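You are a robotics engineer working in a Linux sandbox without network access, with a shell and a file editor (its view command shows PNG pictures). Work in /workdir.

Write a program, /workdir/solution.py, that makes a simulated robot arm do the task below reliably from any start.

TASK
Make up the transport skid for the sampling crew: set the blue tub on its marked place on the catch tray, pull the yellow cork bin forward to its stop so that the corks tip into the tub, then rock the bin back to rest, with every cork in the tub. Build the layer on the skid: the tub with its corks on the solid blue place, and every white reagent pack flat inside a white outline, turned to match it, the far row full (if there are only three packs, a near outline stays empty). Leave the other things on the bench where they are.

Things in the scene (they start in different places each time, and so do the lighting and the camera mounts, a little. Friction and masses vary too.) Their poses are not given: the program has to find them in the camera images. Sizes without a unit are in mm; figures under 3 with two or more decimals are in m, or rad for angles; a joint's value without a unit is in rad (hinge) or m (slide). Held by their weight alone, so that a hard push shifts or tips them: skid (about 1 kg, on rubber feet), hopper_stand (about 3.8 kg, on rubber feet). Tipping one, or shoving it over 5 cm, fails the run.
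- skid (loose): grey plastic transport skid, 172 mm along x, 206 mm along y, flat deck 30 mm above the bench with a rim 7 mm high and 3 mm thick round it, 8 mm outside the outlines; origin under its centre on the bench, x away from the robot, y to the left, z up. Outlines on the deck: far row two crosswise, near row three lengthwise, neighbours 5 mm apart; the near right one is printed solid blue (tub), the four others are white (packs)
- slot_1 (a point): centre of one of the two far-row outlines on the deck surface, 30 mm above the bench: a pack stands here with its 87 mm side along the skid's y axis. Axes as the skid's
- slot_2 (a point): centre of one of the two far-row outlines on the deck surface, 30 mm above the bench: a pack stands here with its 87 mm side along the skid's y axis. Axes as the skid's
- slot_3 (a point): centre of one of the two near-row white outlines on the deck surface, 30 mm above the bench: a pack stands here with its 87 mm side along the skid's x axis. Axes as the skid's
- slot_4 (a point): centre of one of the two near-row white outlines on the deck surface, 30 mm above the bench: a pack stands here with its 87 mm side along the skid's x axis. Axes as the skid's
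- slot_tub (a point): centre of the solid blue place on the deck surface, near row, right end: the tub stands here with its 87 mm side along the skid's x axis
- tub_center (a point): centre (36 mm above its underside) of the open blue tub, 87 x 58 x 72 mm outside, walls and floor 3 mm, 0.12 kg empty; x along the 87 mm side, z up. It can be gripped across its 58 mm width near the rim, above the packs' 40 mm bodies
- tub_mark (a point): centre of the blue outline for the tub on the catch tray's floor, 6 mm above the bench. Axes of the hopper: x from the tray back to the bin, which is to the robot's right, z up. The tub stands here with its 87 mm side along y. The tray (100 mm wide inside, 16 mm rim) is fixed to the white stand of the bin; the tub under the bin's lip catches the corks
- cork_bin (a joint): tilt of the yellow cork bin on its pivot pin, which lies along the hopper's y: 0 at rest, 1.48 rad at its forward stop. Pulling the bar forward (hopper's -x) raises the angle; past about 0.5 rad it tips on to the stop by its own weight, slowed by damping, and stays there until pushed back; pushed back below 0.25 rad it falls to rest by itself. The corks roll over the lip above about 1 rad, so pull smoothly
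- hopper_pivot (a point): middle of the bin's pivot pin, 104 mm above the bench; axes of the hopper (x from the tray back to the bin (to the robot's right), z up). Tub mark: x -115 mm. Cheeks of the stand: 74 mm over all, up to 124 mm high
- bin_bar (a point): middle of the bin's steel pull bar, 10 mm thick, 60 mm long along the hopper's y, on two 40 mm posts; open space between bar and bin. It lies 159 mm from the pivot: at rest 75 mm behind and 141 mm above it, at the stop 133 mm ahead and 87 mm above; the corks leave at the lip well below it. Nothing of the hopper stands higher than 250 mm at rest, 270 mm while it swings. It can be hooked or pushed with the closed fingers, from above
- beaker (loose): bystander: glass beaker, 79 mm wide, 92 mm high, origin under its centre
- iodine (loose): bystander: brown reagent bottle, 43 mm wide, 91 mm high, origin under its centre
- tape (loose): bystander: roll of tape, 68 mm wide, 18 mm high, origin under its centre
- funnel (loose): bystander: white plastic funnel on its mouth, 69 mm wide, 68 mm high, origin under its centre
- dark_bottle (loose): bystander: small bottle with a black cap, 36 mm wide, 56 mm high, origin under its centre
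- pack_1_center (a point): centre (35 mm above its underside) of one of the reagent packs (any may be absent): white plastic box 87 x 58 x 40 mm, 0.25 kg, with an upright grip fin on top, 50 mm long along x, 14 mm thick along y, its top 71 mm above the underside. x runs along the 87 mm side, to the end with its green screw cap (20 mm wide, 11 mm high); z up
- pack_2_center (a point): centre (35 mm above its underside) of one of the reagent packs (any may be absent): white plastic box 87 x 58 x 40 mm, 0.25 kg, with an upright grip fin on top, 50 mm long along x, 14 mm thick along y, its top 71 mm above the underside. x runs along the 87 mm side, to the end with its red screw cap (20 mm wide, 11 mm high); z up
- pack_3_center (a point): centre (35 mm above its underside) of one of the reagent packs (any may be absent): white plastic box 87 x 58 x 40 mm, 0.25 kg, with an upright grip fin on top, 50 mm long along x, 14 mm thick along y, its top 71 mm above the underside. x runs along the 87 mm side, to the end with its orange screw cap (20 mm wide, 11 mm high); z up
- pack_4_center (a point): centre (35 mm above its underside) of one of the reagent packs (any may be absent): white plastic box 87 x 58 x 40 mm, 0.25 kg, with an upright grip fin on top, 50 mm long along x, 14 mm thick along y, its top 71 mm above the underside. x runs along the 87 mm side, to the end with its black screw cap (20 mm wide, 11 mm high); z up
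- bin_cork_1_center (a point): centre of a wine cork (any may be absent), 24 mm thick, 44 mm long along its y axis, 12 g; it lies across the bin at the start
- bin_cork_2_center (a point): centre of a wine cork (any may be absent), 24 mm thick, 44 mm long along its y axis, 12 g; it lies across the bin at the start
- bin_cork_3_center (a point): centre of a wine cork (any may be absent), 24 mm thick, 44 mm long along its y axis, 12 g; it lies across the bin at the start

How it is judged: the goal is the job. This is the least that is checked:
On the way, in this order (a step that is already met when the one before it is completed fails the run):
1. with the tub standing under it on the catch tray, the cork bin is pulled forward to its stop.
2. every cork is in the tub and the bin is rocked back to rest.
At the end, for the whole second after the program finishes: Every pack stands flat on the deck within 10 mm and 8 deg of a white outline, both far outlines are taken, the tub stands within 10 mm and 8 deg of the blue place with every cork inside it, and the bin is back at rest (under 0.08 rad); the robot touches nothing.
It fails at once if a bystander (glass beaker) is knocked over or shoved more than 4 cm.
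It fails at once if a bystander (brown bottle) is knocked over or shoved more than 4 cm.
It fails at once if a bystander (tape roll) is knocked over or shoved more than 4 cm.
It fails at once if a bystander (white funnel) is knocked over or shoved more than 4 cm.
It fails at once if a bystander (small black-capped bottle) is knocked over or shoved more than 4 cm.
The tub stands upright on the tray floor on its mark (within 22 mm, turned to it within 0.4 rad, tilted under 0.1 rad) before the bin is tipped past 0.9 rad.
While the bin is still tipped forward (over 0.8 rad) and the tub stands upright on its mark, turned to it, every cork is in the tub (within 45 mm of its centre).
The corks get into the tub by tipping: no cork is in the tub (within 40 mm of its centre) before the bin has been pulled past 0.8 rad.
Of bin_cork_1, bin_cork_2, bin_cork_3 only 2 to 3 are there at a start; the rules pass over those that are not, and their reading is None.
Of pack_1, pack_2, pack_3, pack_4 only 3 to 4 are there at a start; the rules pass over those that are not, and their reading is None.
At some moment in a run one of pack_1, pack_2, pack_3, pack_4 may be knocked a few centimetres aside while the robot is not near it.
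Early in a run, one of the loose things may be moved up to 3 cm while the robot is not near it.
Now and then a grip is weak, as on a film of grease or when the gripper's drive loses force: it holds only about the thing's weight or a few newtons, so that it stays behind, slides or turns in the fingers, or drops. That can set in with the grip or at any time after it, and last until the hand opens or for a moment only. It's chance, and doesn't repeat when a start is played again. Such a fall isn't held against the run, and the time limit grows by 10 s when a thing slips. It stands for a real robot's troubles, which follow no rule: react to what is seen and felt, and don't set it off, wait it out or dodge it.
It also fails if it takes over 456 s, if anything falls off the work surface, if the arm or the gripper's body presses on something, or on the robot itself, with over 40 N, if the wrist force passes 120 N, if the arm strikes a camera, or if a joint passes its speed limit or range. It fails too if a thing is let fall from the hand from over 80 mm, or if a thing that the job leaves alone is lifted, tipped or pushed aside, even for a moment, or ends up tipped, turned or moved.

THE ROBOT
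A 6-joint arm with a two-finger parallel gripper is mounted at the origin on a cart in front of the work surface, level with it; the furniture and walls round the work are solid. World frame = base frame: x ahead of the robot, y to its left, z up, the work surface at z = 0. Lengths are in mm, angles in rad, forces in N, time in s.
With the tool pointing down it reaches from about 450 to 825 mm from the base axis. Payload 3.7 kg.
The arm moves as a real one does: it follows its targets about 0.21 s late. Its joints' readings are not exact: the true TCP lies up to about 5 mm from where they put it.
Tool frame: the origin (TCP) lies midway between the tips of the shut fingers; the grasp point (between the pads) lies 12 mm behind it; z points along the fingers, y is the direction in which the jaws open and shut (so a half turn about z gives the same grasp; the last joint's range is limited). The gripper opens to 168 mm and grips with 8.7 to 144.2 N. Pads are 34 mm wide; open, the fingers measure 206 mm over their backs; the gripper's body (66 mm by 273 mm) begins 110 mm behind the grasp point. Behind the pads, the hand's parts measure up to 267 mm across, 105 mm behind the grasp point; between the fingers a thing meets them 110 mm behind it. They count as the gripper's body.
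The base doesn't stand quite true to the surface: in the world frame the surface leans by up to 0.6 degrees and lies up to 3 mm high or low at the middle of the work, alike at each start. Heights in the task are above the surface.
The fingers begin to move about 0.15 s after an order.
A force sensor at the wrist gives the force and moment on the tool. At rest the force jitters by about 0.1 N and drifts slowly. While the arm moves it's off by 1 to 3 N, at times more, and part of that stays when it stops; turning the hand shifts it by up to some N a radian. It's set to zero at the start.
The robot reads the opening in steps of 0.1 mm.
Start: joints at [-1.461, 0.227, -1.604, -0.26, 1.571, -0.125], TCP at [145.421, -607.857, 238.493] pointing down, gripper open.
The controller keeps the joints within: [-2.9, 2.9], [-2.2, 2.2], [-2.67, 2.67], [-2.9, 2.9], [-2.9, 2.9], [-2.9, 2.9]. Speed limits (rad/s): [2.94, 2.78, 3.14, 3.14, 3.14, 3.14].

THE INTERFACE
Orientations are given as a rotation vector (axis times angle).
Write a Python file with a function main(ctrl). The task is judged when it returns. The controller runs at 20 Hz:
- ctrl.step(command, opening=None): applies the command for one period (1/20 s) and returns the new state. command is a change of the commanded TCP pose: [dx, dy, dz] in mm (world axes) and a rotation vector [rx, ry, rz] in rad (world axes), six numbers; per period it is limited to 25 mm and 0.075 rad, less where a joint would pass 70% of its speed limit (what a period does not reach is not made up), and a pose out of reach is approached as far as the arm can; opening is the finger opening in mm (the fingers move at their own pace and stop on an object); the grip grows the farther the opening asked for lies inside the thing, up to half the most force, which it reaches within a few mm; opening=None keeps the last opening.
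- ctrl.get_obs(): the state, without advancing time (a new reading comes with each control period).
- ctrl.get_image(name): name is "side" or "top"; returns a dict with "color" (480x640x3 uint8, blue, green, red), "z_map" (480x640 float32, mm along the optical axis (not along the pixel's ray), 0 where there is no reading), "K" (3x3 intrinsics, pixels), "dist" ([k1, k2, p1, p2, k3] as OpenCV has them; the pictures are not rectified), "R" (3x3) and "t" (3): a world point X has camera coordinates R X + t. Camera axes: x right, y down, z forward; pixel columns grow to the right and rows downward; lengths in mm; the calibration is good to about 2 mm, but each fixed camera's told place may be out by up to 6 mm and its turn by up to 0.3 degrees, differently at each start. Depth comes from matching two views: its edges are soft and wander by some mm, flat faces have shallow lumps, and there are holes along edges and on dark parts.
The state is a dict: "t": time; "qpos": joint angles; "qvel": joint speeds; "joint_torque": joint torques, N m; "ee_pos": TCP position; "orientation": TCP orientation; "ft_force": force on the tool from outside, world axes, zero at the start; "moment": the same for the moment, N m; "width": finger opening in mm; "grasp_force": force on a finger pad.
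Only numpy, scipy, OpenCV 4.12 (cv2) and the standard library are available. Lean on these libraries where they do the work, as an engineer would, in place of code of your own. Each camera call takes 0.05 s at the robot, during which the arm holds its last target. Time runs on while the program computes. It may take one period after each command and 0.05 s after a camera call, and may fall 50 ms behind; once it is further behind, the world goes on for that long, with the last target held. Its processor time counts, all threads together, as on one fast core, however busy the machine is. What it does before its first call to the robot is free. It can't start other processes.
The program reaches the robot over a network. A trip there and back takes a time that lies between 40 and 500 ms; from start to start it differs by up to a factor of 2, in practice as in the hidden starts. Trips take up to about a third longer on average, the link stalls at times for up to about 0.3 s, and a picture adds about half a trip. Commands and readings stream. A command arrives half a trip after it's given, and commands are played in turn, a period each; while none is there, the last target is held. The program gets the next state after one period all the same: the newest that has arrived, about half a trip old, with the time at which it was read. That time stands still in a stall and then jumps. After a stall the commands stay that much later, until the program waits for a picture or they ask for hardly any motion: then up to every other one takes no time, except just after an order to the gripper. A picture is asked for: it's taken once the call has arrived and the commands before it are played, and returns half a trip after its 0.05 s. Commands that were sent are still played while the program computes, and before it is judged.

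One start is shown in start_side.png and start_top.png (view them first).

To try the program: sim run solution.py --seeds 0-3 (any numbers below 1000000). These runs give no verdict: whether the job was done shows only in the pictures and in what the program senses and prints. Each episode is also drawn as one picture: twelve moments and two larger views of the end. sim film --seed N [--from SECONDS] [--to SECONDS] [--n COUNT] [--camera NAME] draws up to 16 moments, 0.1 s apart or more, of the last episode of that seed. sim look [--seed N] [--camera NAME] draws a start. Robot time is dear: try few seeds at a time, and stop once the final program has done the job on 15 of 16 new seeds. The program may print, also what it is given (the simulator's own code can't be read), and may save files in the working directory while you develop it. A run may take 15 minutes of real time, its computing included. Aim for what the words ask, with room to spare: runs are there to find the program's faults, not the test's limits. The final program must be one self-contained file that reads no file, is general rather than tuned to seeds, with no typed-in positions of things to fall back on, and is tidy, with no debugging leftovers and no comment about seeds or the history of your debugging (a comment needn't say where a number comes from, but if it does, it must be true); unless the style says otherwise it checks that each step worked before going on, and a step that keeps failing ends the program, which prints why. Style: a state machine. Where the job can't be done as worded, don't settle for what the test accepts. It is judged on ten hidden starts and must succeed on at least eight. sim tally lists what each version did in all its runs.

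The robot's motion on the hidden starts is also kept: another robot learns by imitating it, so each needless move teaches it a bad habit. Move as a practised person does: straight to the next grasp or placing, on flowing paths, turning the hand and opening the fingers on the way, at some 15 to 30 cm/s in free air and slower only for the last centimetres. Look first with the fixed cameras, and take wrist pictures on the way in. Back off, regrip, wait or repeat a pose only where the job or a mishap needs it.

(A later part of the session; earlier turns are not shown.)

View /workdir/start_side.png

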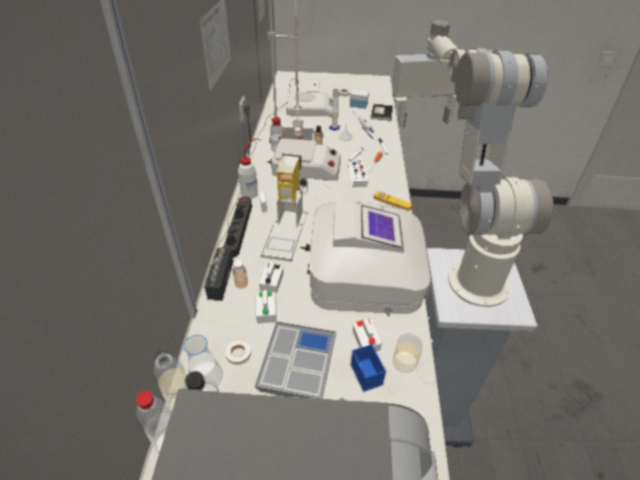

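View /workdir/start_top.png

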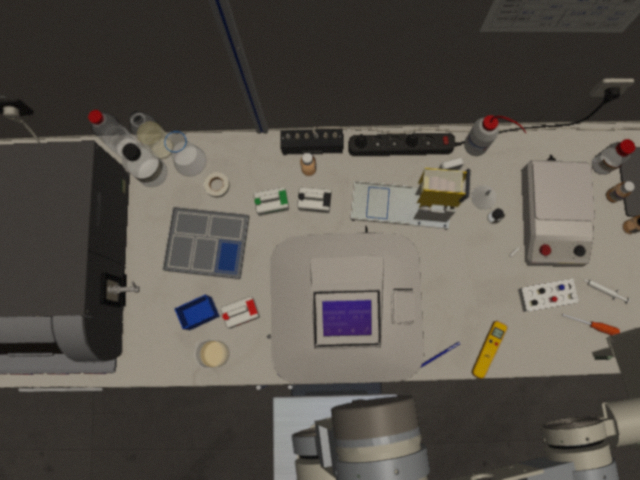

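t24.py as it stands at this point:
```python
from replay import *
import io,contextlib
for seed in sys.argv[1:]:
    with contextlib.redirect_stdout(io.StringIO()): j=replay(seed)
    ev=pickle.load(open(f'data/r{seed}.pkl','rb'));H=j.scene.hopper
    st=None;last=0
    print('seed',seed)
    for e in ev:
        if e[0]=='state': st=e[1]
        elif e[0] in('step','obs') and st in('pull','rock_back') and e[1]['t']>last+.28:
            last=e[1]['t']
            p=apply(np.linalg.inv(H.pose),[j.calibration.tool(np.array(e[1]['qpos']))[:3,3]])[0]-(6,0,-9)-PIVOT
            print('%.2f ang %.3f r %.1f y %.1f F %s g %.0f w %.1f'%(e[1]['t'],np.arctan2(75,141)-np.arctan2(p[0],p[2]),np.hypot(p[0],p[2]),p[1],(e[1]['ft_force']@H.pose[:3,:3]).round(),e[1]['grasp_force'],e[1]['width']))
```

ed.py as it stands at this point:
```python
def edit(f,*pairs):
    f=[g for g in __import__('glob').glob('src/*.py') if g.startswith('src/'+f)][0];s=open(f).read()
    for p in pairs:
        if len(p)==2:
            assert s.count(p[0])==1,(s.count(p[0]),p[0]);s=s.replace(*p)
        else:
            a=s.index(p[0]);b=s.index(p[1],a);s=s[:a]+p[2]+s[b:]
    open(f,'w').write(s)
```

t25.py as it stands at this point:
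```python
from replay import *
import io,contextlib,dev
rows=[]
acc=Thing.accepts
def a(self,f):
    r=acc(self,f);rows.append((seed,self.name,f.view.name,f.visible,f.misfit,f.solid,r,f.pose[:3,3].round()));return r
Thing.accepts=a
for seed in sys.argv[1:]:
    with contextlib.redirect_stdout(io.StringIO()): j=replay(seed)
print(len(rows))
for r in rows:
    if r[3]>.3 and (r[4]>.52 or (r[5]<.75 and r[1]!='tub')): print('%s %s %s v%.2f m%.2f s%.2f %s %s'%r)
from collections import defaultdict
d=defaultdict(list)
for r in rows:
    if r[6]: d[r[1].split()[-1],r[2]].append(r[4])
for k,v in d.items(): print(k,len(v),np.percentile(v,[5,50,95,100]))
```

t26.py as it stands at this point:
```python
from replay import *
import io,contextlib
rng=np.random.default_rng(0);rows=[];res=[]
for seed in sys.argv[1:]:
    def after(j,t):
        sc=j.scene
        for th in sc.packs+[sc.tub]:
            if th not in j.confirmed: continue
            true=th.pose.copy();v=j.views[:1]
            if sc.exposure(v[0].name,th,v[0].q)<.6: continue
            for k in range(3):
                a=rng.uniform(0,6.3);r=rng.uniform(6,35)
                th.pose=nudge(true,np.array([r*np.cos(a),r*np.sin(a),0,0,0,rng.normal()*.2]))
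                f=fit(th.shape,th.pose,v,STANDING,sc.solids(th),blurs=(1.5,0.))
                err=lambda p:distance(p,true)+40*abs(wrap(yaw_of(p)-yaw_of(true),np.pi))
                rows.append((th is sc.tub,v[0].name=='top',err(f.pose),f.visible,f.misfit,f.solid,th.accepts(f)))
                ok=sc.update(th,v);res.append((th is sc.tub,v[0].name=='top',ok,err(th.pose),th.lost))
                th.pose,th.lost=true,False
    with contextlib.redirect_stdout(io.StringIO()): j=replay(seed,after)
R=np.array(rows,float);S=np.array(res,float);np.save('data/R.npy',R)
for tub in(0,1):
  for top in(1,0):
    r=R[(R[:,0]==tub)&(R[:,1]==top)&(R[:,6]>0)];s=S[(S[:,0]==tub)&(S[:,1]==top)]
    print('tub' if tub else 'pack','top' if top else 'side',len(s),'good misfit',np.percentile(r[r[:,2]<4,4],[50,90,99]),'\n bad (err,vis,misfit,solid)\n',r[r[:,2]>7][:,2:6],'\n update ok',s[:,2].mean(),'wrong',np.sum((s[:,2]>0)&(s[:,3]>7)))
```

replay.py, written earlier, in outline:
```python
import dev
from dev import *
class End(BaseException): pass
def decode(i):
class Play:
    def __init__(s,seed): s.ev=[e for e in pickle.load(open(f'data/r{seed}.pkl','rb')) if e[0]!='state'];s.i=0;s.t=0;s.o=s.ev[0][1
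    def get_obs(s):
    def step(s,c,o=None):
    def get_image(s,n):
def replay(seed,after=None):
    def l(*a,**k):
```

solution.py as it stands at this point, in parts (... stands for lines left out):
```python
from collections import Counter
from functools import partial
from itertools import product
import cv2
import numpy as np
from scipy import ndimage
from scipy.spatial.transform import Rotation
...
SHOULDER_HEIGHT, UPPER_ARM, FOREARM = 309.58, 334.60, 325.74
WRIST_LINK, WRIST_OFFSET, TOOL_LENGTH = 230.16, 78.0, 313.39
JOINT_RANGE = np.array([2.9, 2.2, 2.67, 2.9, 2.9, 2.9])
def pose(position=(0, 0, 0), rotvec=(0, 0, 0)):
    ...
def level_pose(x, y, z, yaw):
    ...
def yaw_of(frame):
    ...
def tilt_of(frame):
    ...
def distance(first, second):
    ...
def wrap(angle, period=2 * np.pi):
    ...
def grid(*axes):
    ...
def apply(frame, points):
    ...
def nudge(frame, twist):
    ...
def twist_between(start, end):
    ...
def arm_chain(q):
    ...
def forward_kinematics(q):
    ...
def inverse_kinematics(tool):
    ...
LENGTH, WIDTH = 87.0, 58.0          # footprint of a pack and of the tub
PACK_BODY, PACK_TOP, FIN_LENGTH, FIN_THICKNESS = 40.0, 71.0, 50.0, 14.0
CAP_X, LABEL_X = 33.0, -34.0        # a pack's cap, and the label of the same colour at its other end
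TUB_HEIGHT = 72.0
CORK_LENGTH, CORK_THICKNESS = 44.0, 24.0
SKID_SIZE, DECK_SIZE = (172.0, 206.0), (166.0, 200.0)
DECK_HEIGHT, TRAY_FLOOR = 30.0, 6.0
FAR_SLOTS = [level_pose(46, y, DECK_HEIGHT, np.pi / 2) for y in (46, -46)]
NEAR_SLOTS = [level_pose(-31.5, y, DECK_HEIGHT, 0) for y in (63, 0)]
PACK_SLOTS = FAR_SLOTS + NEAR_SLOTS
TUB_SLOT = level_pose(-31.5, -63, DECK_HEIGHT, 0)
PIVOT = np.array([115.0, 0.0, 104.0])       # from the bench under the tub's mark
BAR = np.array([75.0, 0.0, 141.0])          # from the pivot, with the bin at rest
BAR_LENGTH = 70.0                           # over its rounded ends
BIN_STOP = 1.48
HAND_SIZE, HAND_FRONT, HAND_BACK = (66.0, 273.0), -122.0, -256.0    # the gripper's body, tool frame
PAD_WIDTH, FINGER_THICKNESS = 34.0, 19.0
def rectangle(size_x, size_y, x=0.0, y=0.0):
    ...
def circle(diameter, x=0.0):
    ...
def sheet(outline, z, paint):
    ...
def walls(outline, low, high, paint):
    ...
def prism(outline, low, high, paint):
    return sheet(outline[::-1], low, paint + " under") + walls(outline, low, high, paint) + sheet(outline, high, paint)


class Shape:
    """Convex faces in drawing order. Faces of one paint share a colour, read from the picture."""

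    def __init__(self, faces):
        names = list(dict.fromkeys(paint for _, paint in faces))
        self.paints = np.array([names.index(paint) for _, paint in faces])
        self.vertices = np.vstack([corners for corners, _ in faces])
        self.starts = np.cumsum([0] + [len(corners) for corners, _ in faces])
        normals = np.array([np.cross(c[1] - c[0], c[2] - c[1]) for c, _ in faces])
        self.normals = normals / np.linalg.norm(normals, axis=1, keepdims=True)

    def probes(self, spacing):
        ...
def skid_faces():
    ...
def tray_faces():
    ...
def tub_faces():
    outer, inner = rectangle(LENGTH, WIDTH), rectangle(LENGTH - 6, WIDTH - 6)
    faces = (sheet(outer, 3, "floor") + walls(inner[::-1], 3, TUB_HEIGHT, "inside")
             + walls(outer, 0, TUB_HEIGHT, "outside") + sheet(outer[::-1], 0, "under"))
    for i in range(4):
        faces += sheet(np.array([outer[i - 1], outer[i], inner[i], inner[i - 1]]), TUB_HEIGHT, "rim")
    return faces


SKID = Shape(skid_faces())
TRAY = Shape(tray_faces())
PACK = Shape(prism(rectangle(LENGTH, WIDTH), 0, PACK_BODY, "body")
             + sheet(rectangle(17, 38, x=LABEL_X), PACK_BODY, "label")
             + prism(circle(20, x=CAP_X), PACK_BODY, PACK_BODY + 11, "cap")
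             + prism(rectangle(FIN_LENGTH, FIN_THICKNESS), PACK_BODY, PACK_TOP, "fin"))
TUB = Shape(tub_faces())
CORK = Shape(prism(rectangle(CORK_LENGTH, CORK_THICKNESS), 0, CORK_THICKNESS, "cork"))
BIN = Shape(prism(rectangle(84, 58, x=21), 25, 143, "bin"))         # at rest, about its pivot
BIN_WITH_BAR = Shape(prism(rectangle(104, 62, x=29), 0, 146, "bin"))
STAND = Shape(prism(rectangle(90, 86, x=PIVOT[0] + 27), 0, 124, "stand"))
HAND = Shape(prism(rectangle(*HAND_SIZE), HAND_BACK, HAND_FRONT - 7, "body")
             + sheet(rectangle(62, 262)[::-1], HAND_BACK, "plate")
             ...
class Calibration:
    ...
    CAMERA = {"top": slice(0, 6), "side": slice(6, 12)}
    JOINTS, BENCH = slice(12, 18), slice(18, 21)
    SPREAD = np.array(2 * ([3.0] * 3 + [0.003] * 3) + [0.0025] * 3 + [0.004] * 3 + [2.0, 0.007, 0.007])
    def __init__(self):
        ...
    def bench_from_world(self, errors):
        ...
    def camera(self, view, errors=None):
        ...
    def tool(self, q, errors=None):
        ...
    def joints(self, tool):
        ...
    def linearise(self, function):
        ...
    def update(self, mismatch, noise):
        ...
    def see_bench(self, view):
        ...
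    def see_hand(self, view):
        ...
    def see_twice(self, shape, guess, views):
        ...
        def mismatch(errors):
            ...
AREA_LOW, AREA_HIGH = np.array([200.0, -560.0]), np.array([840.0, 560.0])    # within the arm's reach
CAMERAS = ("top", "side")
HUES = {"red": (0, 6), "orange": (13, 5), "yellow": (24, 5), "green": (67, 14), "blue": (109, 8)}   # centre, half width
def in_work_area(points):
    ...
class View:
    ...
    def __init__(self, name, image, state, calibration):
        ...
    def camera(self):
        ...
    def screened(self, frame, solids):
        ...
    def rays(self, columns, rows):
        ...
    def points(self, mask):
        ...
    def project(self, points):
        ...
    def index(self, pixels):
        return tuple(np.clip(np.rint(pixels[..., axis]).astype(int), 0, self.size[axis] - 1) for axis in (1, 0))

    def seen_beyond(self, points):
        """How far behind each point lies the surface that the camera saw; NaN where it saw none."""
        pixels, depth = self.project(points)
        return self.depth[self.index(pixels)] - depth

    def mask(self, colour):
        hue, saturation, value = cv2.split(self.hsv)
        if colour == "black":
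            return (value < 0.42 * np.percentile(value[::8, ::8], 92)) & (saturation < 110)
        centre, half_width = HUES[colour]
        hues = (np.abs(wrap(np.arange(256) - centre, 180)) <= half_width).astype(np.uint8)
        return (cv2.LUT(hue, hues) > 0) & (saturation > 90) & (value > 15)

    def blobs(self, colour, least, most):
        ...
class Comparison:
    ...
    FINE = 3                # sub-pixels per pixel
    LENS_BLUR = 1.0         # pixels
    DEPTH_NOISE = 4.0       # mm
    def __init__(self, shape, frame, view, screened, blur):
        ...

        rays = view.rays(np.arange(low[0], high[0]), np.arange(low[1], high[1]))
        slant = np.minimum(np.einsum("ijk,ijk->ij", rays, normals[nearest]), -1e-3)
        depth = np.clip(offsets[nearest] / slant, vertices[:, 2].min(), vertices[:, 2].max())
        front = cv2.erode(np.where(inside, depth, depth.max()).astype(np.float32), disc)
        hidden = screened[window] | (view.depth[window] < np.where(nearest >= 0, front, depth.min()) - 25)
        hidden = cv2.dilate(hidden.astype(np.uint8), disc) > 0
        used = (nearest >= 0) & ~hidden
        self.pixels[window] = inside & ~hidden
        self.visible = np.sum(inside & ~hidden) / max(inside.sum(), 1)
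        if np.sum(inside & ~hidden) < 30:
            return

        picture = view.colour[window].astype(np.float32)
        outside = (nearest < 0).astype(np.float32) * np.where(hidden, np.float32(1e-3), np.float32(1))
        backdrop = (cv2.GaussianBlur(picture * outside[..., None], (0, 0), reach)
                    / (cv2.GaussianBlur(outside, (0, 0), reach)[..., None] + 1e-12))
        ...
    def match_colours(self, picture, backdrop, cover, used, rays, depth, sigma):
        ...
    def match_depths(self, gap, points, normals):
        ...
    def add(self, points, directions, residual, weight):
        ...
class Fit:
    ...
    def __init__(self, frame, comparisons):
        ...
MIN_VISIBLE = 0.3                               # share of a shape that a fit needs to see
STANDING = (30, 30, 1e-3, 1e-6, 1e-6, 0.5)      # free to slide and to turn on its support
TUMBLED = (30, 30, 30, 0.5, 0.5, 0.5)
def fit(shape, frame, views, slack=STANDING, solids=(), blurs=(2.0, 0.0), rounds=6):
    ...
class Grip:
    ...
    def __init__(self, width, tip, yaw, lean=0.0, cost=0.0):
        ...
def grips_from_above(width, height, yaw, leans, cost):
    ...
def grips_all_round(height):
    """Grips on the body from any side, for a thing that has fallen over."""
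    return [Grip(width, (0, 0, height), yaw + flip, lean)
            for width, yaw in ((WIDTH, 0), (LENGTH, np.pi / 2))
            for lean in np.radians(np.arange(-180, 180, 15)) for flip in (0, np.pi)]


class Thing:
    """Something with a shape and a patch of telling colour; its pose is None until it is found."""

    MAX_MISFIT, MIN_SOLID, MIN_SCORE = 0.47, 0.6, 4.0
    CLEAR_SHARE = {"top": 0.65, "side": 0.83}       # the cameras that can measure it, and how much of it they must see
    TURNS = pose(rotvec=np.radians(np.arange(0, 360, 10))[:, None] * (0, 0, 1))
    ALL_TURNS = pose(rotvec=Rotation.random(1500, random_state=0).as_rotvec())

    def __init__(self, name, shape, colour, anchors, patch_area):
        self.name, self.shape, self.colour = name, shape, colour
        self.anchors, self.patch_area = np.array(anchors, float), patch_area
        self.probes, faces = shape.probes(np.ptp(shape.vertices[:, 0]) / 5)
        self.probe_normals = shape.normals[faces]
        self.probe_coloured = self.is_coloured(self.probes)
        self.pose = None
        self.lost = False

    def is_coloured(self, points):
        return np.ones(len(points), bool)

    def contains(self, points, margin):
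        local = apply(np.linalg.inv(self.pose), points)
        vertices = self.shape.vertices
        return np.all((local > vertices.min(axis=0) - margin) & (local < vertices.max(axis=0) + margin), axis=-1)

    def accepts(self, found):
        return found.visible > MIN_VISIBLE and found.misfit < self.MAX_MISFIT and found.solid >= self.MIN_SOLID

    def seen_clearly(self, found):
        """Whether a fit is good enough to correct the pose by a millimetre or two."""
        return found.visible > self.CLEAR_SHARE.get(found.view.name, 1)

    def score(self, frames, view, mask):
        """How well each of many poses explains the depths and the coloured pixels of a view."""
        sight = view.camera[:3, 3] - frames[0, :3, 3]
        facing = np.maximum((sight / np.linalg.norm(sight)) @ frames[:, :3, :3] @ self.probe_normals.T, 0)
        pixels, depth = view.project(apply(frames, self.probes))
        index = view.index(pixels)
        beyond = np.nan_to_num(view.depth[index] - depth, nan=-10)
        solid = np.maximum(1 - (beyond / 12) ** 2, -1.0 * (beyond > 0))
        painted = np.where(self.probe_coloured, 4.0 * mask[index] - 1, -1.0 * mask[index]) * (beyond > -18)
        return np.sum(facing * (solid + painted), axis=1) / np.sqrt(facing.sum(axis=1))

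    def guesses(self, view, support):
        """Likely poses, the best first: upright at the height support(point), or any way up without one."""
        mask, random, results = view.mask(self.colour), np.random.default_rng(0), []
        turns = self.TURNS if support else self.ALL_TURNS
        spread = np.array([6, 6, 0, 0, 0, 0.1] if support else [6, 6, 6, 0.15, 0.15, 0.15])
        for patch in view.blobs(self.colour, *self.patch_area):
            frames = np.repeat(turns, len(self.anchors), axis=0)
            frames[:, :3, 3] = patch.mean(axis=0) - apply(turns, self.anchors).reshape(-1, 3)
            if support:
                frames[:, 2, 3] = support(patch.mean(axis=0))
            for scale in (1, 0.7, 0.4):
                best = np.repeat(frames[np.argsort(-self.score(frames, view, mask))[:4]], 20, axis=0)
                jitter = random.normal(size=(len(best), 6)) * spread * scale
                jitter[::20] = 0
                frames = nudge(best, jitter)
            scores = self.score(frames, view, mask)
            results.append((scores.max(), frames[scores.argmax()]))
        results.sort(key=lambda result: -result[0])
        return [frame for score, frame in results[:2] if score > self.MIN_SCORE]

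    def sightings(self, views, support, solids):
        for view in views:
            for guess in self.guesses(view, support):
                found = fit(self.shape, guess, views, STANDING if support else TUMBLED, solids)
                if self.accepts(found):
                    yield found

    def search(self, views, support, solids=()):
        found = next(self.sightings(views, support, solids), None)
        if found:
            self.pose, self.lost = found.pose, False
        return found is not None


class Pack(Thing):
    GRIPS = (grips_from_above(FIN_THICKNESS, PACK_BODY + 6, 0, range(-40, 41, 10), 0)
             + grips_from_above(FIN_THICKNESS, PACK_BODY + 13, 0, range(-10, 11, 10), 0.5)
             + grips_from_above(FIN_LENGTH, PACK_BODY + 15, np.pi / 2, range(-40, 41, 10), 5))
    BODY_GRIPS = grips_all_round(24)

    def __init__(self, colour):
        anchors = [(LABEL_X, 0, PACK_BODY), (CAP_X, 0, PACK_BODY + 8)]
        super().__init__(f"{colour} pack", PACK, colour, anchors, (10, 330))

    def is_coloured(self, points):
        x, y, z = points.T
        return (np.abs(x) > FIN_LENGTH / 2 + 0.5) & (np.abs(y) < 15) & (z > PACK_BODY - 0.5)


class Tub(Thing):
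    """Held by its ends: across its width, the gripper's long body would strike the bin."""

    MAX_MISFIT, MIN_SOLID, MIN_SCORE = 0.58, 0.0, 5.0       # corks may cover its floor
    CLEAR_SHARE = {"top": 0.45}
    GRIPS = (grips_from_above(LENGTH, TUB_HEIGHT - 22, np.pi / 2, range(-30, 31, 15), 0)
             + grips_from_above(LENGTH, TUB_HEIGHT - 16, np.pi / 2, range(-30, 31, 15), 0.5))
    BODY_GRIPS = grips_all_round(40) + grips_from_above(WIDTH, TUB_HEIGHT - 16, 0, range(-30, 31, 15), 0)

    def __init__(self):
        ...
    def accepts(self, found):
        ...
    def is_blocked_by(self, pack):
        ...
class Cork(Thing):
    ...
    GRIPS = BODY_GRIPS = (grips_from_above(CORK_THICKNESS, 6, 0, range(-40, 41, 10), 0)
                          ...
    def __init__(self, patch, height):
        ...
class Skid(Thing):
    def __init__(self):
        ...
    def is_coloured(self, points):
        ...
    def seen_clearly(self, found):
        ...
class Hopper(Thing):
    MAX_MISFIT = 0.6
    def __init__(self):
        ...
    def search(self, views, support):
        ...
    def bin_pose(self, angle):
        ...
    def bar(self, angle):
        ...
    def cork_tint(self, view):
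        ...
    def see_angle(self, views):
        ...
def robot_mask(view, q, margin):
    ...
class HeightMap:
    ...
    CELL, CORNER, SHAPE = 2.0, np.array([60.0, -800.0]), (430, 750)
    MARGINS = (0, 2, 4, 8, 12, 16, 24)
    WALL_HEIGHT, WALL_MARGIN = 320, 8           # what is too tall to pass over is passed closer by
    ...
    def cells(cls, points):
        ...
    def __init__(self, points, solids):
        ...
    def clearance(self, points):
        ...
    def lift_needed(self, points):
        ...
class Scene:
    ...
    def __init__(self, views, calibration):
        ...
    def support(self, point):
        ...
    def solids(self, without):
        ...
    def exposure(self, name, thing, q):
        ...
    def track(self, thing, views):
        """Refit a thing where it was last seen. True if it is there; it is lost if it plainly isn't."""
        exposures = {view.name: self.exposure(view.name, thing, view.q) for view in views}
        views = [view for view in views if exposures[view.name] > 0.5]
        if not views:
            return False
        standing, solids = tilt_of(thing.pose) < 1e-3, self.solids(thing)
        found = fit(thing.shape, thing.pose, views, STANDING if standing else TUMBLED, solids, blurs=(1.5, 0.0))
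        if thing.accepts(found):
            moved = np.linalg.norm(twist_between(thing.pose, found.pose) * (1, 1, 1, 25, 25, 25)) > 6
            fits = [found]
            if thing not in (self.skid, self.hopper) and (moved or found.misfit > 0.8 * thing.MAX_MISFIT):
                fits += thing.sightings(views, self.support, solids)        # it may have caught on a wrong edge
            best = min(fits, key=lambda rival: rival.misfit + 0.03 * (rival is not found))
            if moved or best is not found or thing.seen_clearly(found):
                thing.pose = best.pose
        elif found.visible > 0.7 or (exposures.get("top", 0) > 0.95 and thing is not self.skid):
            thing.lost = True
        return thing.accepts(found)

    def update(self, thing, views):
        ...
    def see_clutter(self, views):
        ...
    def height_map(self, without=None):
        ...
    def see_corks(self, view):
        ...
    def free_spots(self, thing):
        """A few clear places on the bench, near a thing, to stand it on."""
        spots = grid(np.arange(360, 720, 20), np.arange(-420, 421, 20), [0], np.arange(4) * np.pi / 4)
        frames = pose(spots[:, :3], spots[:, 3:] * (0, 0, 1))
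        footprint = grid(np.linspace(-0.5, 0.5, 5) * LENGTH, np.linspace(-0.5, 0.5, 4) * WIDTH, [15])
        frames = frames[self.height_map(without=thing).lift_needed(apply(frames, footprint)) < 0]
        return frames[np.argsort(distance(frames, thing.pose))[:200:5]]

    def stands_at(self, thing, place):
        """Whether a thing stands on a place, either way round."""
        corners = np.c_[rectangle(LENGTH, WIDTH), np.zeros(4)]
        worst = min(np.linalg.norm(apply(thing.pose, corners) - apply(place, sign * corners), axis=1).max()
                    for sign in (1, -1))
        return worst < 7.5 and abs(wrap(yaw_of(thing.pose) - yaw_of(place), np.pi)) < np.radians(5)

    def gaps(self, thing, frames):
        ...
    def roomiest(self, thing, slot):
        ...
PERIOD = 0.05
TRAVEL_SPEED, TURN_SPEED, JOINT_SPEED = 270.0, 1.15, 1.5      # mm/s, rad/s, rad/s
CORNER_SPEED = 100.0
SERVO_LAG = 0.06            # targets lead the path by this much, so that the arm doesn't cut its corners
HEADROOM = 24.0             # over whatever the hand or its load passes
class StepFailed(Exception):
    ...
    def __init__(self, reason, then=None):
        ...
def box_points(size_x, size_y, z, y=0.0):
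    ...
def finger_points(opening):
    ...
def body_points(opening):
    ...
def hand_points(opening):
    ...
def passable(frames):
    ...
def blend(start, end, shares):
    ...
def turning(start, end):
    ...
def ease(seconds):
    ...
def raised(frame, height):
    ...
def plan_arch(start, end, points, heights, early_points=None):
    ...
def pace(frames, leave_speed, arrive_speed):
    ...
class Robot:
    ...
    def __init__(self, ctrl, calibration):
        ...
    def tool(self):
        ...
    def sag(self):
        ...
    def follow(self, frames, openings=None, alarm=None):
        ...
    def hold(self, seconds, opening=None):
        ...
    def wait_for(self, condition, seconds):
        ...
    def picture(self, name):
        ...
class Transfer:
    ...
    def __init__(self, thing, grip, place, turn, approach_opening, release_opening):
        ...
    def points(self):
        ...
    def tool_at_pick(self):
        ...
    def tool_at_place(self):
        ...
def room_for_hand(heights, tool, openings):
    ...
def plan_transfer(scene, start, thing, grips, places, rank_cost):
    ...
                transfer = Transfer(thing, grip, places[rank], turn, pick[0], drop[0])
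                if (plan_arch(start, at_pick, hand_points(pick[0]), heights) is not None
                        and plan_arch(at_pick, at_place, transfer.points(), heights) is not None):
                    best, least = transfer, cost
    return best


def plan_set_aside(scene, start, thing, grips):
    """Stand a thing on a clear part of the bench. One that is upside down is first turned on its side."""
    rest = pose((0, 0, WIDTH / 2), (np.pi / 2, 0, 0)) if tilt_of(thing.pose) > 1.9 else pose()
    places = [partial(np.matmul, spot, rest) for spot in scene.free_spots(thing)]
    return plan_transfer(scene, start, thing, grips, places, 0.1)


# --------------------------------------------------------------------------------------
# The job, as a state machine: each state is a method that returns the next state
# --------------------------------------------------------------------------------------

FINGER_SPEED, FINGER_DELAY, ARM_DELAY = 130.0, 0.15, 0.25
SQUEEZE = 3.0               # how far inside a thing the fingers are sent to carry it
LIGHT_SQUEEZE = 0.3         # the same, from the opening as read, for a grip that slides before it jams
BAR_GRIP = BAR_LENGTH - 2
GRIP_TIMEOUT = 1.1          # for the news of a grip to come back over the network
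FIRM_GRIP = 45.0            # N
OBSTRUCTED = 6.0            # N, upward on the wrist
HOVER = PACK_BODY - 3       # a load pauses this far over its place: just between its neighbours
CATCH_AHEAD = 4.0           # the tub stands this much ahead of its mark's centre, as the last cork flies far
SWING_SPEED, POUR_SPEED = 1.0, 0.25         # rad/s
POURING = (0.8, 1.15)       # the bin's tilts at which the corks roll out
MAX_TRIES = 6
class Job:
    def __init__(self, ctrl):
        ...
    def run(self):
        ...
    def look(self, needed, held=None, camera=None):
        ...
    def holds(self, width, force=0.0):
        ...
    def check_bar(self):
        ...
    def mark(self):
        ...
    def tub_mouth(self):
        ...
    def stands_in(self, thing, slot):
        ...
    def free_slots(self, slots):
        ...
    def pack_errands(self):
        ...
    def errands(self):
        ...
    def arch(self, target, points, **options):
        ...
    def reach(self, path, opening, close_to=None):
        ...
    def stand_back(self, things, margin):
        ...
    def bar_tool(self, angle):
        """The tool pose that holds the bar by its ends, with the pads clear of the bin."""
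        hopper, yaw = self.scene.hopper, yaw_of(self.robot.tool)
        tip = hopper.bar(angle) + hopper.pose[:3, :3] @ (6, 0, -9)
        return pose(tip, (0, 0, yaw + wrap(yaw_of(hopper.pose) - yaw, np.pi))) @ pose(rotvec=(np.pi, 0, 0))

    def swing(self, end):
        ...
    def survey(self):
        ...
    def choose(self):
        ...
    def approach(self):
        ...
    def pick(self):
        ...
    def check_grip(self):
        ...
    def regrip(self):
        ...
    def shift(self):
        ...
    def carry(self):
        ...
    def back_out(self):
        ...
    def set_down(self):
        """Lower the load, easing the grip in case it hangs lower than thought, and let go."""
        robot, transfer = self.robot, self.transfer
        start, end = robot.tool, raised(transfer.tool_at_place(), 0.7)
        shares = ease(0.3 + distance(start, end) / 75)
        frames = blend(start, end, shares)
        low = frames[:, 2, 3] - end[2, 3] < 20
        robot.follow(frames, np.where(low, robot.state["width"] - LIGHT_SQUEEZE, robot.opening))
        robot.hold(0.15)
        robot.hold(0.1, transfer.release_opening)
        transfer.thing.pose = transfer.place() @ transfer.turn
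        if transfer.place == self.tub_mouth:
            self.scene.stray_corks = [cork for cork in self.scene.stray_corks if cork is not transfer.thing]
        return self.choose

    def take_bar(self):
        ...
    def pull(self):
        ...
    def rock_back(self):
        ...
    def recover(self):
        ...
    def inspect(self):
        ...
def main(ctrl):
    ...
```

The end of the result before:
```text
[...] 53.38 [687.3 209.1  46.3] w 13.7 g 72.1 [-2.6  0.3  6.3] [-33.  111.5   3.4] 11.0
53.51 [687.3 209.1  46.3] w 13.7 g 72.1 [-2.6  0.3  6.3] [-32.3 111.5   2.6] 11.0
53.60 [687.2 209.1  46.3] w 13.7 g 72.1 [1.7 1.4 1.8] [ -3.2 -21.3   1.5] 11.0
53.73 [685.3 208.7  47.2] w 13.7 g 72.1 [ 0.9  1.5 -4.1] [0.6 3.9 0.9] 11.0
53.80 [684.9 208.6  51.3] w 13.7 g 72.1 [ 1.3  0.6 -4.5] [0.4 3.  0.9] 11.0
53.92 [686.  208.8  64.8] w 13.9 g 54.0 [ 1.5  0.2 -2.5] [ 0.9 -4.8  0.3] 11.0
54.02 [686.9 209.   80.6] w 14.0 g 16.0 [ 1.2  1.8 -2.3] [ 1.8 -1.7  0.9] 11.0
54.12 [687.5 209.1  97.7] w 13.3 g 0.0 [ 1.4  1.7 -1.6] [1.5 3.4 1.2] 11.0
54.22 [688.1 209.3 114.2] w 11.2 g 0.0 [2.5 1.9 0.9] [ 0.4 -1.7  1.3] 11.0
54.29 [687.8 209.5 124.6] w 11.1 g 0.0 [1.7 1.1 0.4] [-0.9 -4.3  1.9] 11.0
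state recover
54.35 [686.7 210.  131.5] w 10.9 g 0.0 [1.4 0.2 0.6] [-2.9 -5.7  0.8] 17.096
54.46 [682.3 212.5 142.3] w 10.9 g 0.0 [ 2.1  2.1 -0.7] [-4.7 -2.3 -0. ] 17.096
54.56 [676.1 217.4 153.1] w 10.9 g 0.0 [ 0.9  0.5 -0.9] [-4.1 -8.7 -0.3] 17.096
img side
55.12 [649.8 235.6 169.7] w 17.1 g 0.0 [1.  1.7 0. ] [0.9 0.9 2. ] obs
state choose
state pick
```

```bash
cd /workdir && python3 t24.py 10 11; cat > weak.py <<'E'
import pickle,sys,numpy as np
for s in sys.argv[1:]:
    ev=[e for e in pickle.load(open(f'data/r{s}.pkl','rb')) if e[0]=='step']
    t0=None;n=0;out=[]
    for i,e in enumerate(ev):
        o=e[1]
        if o['grasp_force']>1 and t0 is None: t0=o['t'];n+=1;z0=o['ee_pos'][2];seen=False;w0=o['width']
        if t0 is not None and not seen and o['t']>t0+.1 and o['grasp_force']<(50 if abs(w0-69)>2 else 22) and all(x[3]<w0-(1.5 if abs(w0-69)>2 else .6) for x in ev[max(i-16,0):i] if x[1]['t']>t0):
            seen=True;out.append('w%.0f t%.1f +%.1fs dz%.0f g%.0f'%(w0,o['t'],o['t']-t0,o['ee_pos'][2]-z0,ev[min(i+2,len(ev)-1)][1]['grasp_force']))
        if o['grasp_force']<.1: t0=None
    print(s,n,out)
E
python3 weak.py 0 1 2 3 4 5 6 7 8 9 10 11
```

```text
seed 10
27.14 ang -0.001 r 160.7 y 0.7 F [-2. -3.  5.] g 36 w 68.8
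27.46 ang -0.001 r 160.7 y 0.7 F [-2. -4.  5.] g 36 w 68.8
27.77 ang 0.004 r 160.7 y 0.4 F [3. 3. 2.] g 36 w 68.8
28.08 ang 0.121 r 160.8 y 0.4 F [ 2.  1. -3.] g 35 w 68.8
28.38 ang 0.389 r 160.9 y 0.6 F [ 2. -6. -3.] g 36 w 68.8
28.68 ang 0.669 r 160.9 y 0.4 F [ 1. -4. -2.] g 37 w 68.9
28.98 ang 0.805 r 160.8 y 0.4 F [ 1. -4.  1.] g 38 w 68.9
29.29 ang 0.882 r 160.8 y 0.3 F [ 0. -5.  1.] g 38 w 68.9
29.58 ang 0.951 r 160.7 y 0.3 F [ 1. -4.  1.] g 39 w 68.9
29.88 ang 1.023 r 160.8 y 0.2 F [ 2. -2. -0.] g 40 w 68.9
30.19 ang 1.102 r 160.7 y 0.2 F [-0. -1.  1.] g 41 w 68.9
30.54 ang 1.210 r 160.5 y 0.3 F [-2. -2.  5.] g 43 w 69.1
30.89 ang 1.406 r 160.0 y 0.0 F [-1.  5.  1.] g 45 w 69.1
31.68 ang 1.471 r 159.7 y 0.0 F [ 1.  6. -0.] g 46 w 69.1
32.01 ang 1.471 r 159.7 y 0.0 F [1. 6. 0.] g 46 w 69.1
32.37 ang 1.470 r 159.7 y -0.0 F [ 2.  8. -4.] g 46 w 69.1
32.66 ang 1.426 r 159.6 y -0.2 F [-1. 10. -7.] g 47 w 69.1
32.95 ang 1.231 r 158.8 y -0.2 F [-1.  7. -6.] g 47 w 69.1
33.27 ang 0.990 r 158.4 y 0.0 F [ -1.  -0. -10.] g 43 w 69.1
33.56 ang 0.693 r 158.8 y 0.3 F [  0.  -4. -18.] g 39 w 68.9
33.86 ang 0.402 r 159.5 y 1.5 F [ -4.  -3. -16.] g 37 w 68.9
34.16 ang 0.136 r 159.8 y 1.3 F [ -4.  -4. -10.] g 37 w 68.9
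34.92 ang 0.003 r 161.8 y 2.2 F [0. 0. 0.] g 0 w 99.7
seed 11
30.87 ang 0.002 r 160.7 y 1.0 F [-1. -1.  3.] g 35 w 68.8
31.19 ang 0.001 r 160.7 y 1.1 F [-1. -2.  5.] g 35 w 68.8
31.49 ang 0.002 r 160.6 y 1.0 F [1. 1. 5.] g 35 w 68.8
31.82 ang 0.076 r 160.8 y 0.8 F [ 2.  3. -0.] g 35 w 68.8
32.13 ang 0.291 r 160.9 y 1.0 F [ 1. -5. -1.] g 35 w 68.8
32.42 ang 0.576 r 161.1 y 0.8 F [ 1. -5. -1.] g 36 w 68.8
32.73 ang 0.782 r 161.2 y 0.7 F [ 1. -6. -1.] g 37 w 68.9
33.03 ang 0.864 r 161.2 y 0.6 F [ 2. -5. -3.] g 37 w 68.9
33.33 ang 0.937 r 161.3 y 0.6 F [ 2. -5. -2.] g 38 w 68.9
33.64 ang 1.013 r 161.4 y 0.5 F [ 2. -5. -2.] g 39 w 68.9
33.94 ang 1.087 r 161.4 y 0.5 F [-0. -5.  1.] g 40 w 68.9
34.27 ang 1.176 r 161.3 y 0.5 F [-2. -5.  5.] g 41 w 68.9
34.57 ang 1.336 r 160.9 y 0.4 F [-2. -1.  2.] g 45 w 69.1
35.53 ang 1.472 r 160.1 y -0.0 F [-0.  8. -2.] g 47 w 69.1
35.84 ang 1.472 r 160.1 y -0.0 F [-0.  7. -2.] g 47 w 69.1
36.13 ang 1.472 r 160.1 y -0.0 F [-1.  8. -2.] g 47 w 69.1
36.43 ang 1.463 r 160.1 y 0.1 F [-2.  9. -4.] g 47 w 69.1
36.72 ang 1.370 r 159.7 y -0.1 F [-3.  9. -7.] g 47 w 69.1
37.04 ang 1.082 r 158.6 y 0.3 F [-2.  1. -9.] g 44 w 69.1
37.34 ang 0.774 r 158.4 y 0.7 F [ -1.  -4. -11.] g 40 w 68.9
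37.64 ang 0.476 r 159.0 y 1.1 F [ -4.  -3. -19.] g 38 w 68.9
37.92 ang 0.207 r 159.5 y 1.5 F [ -6.  -4. -14.] g 37 w 68.9
38.75 ang 0.004 r 162.1 y 2.5 F [-0.  0. -0.] g 0 w 99.4
0 8 []
1 10 ['w38 t23.6 +0.1s dz-3 g0', 'w14 t68.2 +0.1s dz-0 g12']
2 10 []
3 10 ['w87 t27.8 +0.1s dz-0 g25', 'w87 t36.0 +0.1s dz-0 g26']
4 7 ['w15 t41.8 +4.0s dz54 g22']
5 9 ['w16 t14.1 +6.8s dz55 g22', 'w14 t38.1 +0.2s dz-0 g11']
6 7 ['w89 t11.9 +5.3s dz29 g22']
7 7 []
8 8 ['w14 t40.3 +0.2s dz-0 g17', 'w14 t54.0 +1.0s dz25 g16']
9 7 ['w15 t21.4 +4.5s dz52 g22']
10 8 ['w15 t13.2 +4.5s dz54 g22']
11 7 ['w87 t18.2 +1.3s dz29 g10', 'w15 t56.9 +2.9s dz87 g71']
```

```bash
cd /workdir && cat > e1.py <<'E'
from ed import edit
edit('g',
("        tip = hopper.bar(angle) +","        tip = hopper.bar(HAND_SHARE * angle) +"),
("POURING = ","HAND_SHARE = 0.98           # of the bar's arc: the bar rolls a little on the pads\nPOURING = "))
edit('b',
("    def __init__(self, faces):\n","    def __init__(self, faces, contents=None):\n        self.contents = contents        # the colour of what may lie inside it\n"),
("TUB = Shape(tub_faces())",'TUB = Shape(tub_faces(), contents="orange")'))
edit('c',
("        used = (nearest >= 0) & ~hidden\n","""        used = (nearest >= 0) & ~hidden
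        if shape.contents:
            used &= cv2.dilate(view.mask(shape.contents, window).astype(np.uint8), disc) == 0
"""),
("        if np.sum(inside & ~hidden) < 30:","        if np.sum(inside & used) < 30:"),
("    def mask(self, colour):\n        hue, saturation, value = cv2.split(self.hsv)","    def mask(self, colour, window=np.s_[:]):\n        hue, saturation, value = cv2.split(self.hsv[window])"))
E
python3 e1.py; python3 t25.py 4 5 6 7 8 9 10 11 | uniq;python3 t26.py 8 9 10 11 
```

```text
1187
6 green pack top v1.00 m0.93 s0.28 False [366. 344.  -0.]
6 red pack top v0.82 m0.25 s0.74 True [595. 270.  30.]
7 red pack top v0.81 m0.84 s0.27 False [587. 376.  30.]
7 green pack top v0.61 m0.54 s0.81 False [366. 349.  -0.]
8 orange pack side v0.76 m0.84 s0.44 False [693. 151.  -0.]
8 skid top v0.41 m0.54 s0.97 False [547. 335.   0.]
9 black pack top v0.94 m1.14 s0.15 False [649.  16.  -0.]
11 black pack side v0.87 m0.97 s0.40 False [373. 318.  -0.]
('skid', 'top') 68 [0.17 0.21 0.35 0.42]
('hopper', 'top') 86 [0.17 0.27 0.37 0.37]
('tub', 'top') 136 [0.12 0.15 0.23 0.25]
('pack', 'top') 349 [0.18 0.21 0.27 0.34]
('skid', 'side') 98 [0.16 0.18 0.23 0.25]
('pack', 'side') 353 [0.23 0.27 0.38 0.43]
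('tub', 'side') 49 [0.12 0.16 0.28 0.29]
('hopper', 'side') 12 [0.2  0.3  0.46 0.46]
pack top 180 good misfit [0.23 0.29 0.36] 
 bad (err,vis,misfit,solid)
 [] 
 update ok 0.9555555555555556 wrong 0
pack side 234 good misfit [0.27 0.38 0.43] 
 bad (err,vis,misfit,solid)
 [[16.3   0.98  0.33  0.65]] 
 update ok 0.8846153846153846 wrong 1
tub top 72 good misfit [0.15 0.19 0.3 ] 
 bad (err,vis,misfit,solid)
 [[21.91  0.78  0.3   0.96]
 [26.26  0.79  0.28  0.96]
 [27.81  0.59  0.39  0.8 ]
 [20.18  0.51  0.31  1.  ]
 [29.39  0.58  0.54  0.91]
 [33.46  0.6   0.52  0.85]
 [31.59  0.7   0.55  0.9 ]
 [19.83  0.59  0.45  0.92]
 [12.46  0.79  0.3   1.  ]
 [17.85  0.84  0.27  0.94]
 [22.54  0.61  0.41  0.04]
 [55.37  0.87  0.53  0.82]
 [22.18  0.6   0.39  0.  ]
 [23.66  0.66  0.34  0.76]
 [24.16  0.67  0.34  0.77]
 [25.87  0.64  0.35  0.72]
 [24.79  0.58  0.3   0.81]
 [16.34  0.68  0.26  0.93]
 [16.18  0.68  0.26  0.82]
 [16.31  0.68  0.26  0.88]
 [16.34  0.68  0.27  0.88]
 [ 8.28  0.77  0.45  0.36]] 
 update ok 0.9722222222222222 wrong 6
tub side 30 good misfit [0.14 0.16 0.18] 
 bad (err,vis,misfit,solid)
 [[32.18  0.78  0.41  0.89]
 [55.41  0.67  0.57  0.42]
 [81.32  0.8   0.39  0.65]
 [35.04  0.8   0.47  0.8 ]] 
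 update ok 0.9666666666666667 wrong 1
```

```bash
cd /workdir && cat > e1.py <<'E'
from ed import edit
edit('d',
("    MAX_MISFIT, MIN_SOLID, MIN_SCORE = 0.47, 0.6, 4.0","    GOOD_MISFIT, MAX_MISFIT, MIN_SOLID, MIN_SCORE = 0.39, 0.5, 0.6, 4.0"),
("    MAX_MISFIT, MIN_SOLID, MIN_SCORE = 0.58, 0.0, 5.0 ","    GOOD_MISFIT, MAX_MISFIT, MIN_SOLID, MIN_SCORE = 0.25, 0.4, 0.0, 5.0 "))
edit('e',("0.8 * thing.MAX_MISFIT","thing.GOOD_MISFIT"))
E
python3 e1.py; cat > t27.py <<'E'
from replay import *
import io,contextlib
rng=np.random.default_rng(1)
for seed in sys.argv[1:]:
    out=[]
    def after(j,t):
        sc=j.scene
        if not(j.poured and 'pack' in j.step and j.views[0].name=='side') or len(out)>=12: return
        th=j.transfer.thing;old=th.pose.copy();H=sc.height_map(without=th)
        n=0
        for k in range(300):
            a=rng.uniform(-.1,1);p=old[:3,3]*(1-a)+a*j.transfer.place()[:3,3]+rng.normal(size=3)*25;p[2]=sc.support(p)
            f=pose(p,(0,0,rng.uniform(0,6.3)))@pose((0,0,29),(np.pi/2,0,0))
            if H.clearance(apply(raised(f,9),th.shape.vertices))<1: continue
            th.pose=f;t0=time.time();st=raised(j.robot.tool,60)
            pl=[e for e in j.errands() if e[0] is th][0][2]
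            tr=plan_transfer(sc,st,th,th.GRIPS,pl,2);ts=plan_set_aside(sc,st,th,th.BODY_GRIPS+th.GRIPS)
            out.append('%s yaw %.0f direct %s aside %s %.1fs'%(p.round(),np.degrees(yaw_of(f)),bool(tr),ts and (ts.grip.width,ts.place()[:3,3],round(np.degrees(tilt_of(ts.place())))),time.time()-t0));n+=1
            if n==4: break
        th.pose=old
    with contextlib.redirect_stdout(io.StringIO()): j=replay(seed,after)
    print('\n'.join(out))
E
python3 t27.py 4 9
```

```text
[617. 311.  30.] yaw -13 direct False aside (87.0, array([ 500., -300.,    0.]), 0) 0.2s
[621. 260.  30.] yaw -10 direct False aside None 0.1s
[632. 321.  30.] yaw 23 direct False aside (87.0, array([ 500., -300.,    0.]), 0) 0.4s
[599. 226.  30.] yaw -57 direct False aside None 0.1s
[629. 212.  30.] yaw 69 direct False aside None 0.1s
[640. 190.   0.] yaw -12 direct False aside None 0.1s
[692. 161.   0.] yaw -147 direct False aside (87.0, array([700., 180.,   0.]), 0) 0.2s
[693. 145.   0.] yaw -40 direct False aside None 0.1s
[493. 337.  30.] yaw -60 direct False aside None 0.1s
[380. 213.   0.] yaw 114 direct True aside (50.0, array([380., 220.,   0.]), 0) 0.2s
[501. 343.  30.] yaw 95 direct False aside None 0.1s
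[375. 223.   0.] yaw 165 direct False aside (87.0, array([660., 120.,   0.]), 0) 0.3s
[525. 287.  30.] yaw -179 direct False aside None 0.1s
[526. 276.  30.] yaw -56 direct False aside None 0.1s
[521. 254.  30.] yaw 161 direct False aside None 0.1s
[499. 358.  30.] yaw -139 direct False aside None 0.1s
[611.  40.   0.] yaw 57 direct False aside None 0.1s
[516. 363.  30.] yaw -101 direct True aside (87.0, array([380., 380.,   0.]), 0) 0.3s
[505. 275.  30.] yaw 43 direct False aside None 0.1s
[593.  65.   0.] yaw 48 direct False aside None 0.1s
[637. 189.   0.] yaw -25 direct False aside None 0.2s
[658. 234.   0.] yaw 33 direct False aside None 0.2s
[534. 269.  30.] yaw -76 direct False aside None 0.2s
[626. 152.   0.] yaw 126 direct False aside None 0.2s
```

```bash
cd /workdir && cat > e1.py <<'E'
from ed import edit
edit('g',
("def plan_set_aside(","\n\n# -----",'''def plan_set_aside(scene, start, thing, grips):
    """Stand a thing on a clear spot, if need be on an edge from which it falls upright.

    One that is upside down is first turned on its side.
    """
    roll = np.array([np.pi / 2 if tilt_of(thing.pose) > 1.9 else 0, 0, 0])
    spots = scene.free_spots(thing)
    for lean in (0, 0.5):
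        rests = pose(rotvec=roll + np.unique(lean * np.array([(1, 0, 0), (-1, 0, 0), (0, 1, 0), (0, -1, 0)]), axis=0))
        rests[:, 2, 3] = -apply(rests, thing.shape.vertices)[..., 2].min(axis=1)
        places = [partial(np.matmul, spot, rest) for spot, rest in product(spots, rests)]
        transfer = plan_transfer(scene, start, thing, grips, places, 0.1 / len(rests))
        if transfer:
            return transfer
    return None
'''),
("        transfer.thing.pose = transfer.place() @ transfer.turn\n","        transfer.thing.pose = transfer.place() @ transfer.turn\n        transfer.thing.lost = tilt_of(transfer.thing.pose) > 0.1\n"))
edit('e',
('''        """A few clear places on the bench, near a thing, to stand it on."""''','''    def stands_at''','''        """A few clear places near a thing to stand it on, on the bench or well inside the skid's rim."""
        spots = grid(np.arange(360, 720, 20), np.arange(-420, 421, 20), [0], np.arange(6) * np.pi / 6)
        frames = pose(spots[:, :3], spots[:, 3:] * (0, 0, 1))
        footprint = grid(np.linspace(-0.5, 0.5, 5) * LENGTH, np.linspace(-0.5, 0.5, 4) * WIDTH, [15])
        frames[:, 2, 3] = DECK_HEIGHT * self.skid.contains(apply(frames, footprint), -8).all(axis=1)
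        frames = frames[self.height_map(without=thing).lift_needed(apply(frames, footprint)) < 0]
        return frames[np.argsort(distance(frames, thing.pose), kind="stable")[:250:5]]

'''))
E
python3 e1.py; python3 t27.py 4 9
```

```text
[617. 311.  30.] yaw -13 direct False aside (87.0, array([600., 320.,  30.]), 0) 0.2s
[621. 260.  30.] yaw -10 direct False aside (87.0, array([580. , 280. ,  43.9]), 29) 0.3s
[632. 321.  30.] yaw 23 direct False aside (87.0, array([600., 320.,  30.]), 0) 0.3s
[599. 226.  30.] yaw -57 direct False aside (87.0, array([580. , 280. ,  43.9]), 29) 0.4s
[629. 212.  30.] yaw 69 direct False aside (87.0, array([640. , 140. ,  13.9]), 29) 0.2s
[640. 190.   0.] yaw -12 direct False aside None 0.2s
[692. 161.   0.] yaw -147 direct False aside (87.0, array([700., 160.,   0.]), 0) 0.2s
[693. 145.   0.] yaw -40 direct False aside (87.0, array([700. , 140. ,  13.9]), 29) 0.2s
[493. 337.  30.] yaw -60 direct False aside (87.0, array([380. , 240. ,  13.9]), 29) 0.3s
[380. 213.   0.] yaw 114 direct True aside (50.0, array([380., 220.,   0.]), 0) 0.2s
[501. 343.  30.] yaw 95 direct False aside (87.0, array([380. , 240. ,  13.9]), 29) 0.3s
[375. 223.   0.] yaw 165 direct False aside (87.0, array([660.,  80.,   0.]), 0) 0.4s
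[525. 287.  30.] yaw -179 direct False aside None 0.2s
[526. 276.  30.] yaw -56 direct False aside (87.0, array([400. , 260. ,  13.9]), 29) 0.3s
[521. 254.  30.] yaw 161 direct False aside None 0.2s
[499. 358.  30.] yaw -139 direct False aside (87.0, array([380. , 360. ,  13.9]), 29) 0.3s
[611.  40.   0.] yaw 57 direct False aside (87.0, array([400. , 260. ,  13.9]), 29) 0.4s
[516. 363.  30.] yaw -101 direct True aside (87.0, array([380., 360.,   0.]), 0) 0.3s
[505. 275.  30.] yaw 43 direct False aside None 0.2s
[593.  65.   0.] yaw 48 direct False aside (87.0, array([400. , 220. ,  13.9]), 29) 0.3s
[637. 189.   0.] yaw -25 direct False aside (87.0, array([640. , 140. ,  13.9]), 29) 0.3s
[658. 234.   0.] yaw 33 direct False aside (87.0, array([620. , 140. ,  13.9]), 29) 0.4s
[534. 269.  30.] yaw -76 direct False aside (87.0, array([400. , 280. ,  13.9]), 29) 0.3s
[626. 152.   0.] yaw 126 direct False aside None 0.2s
```

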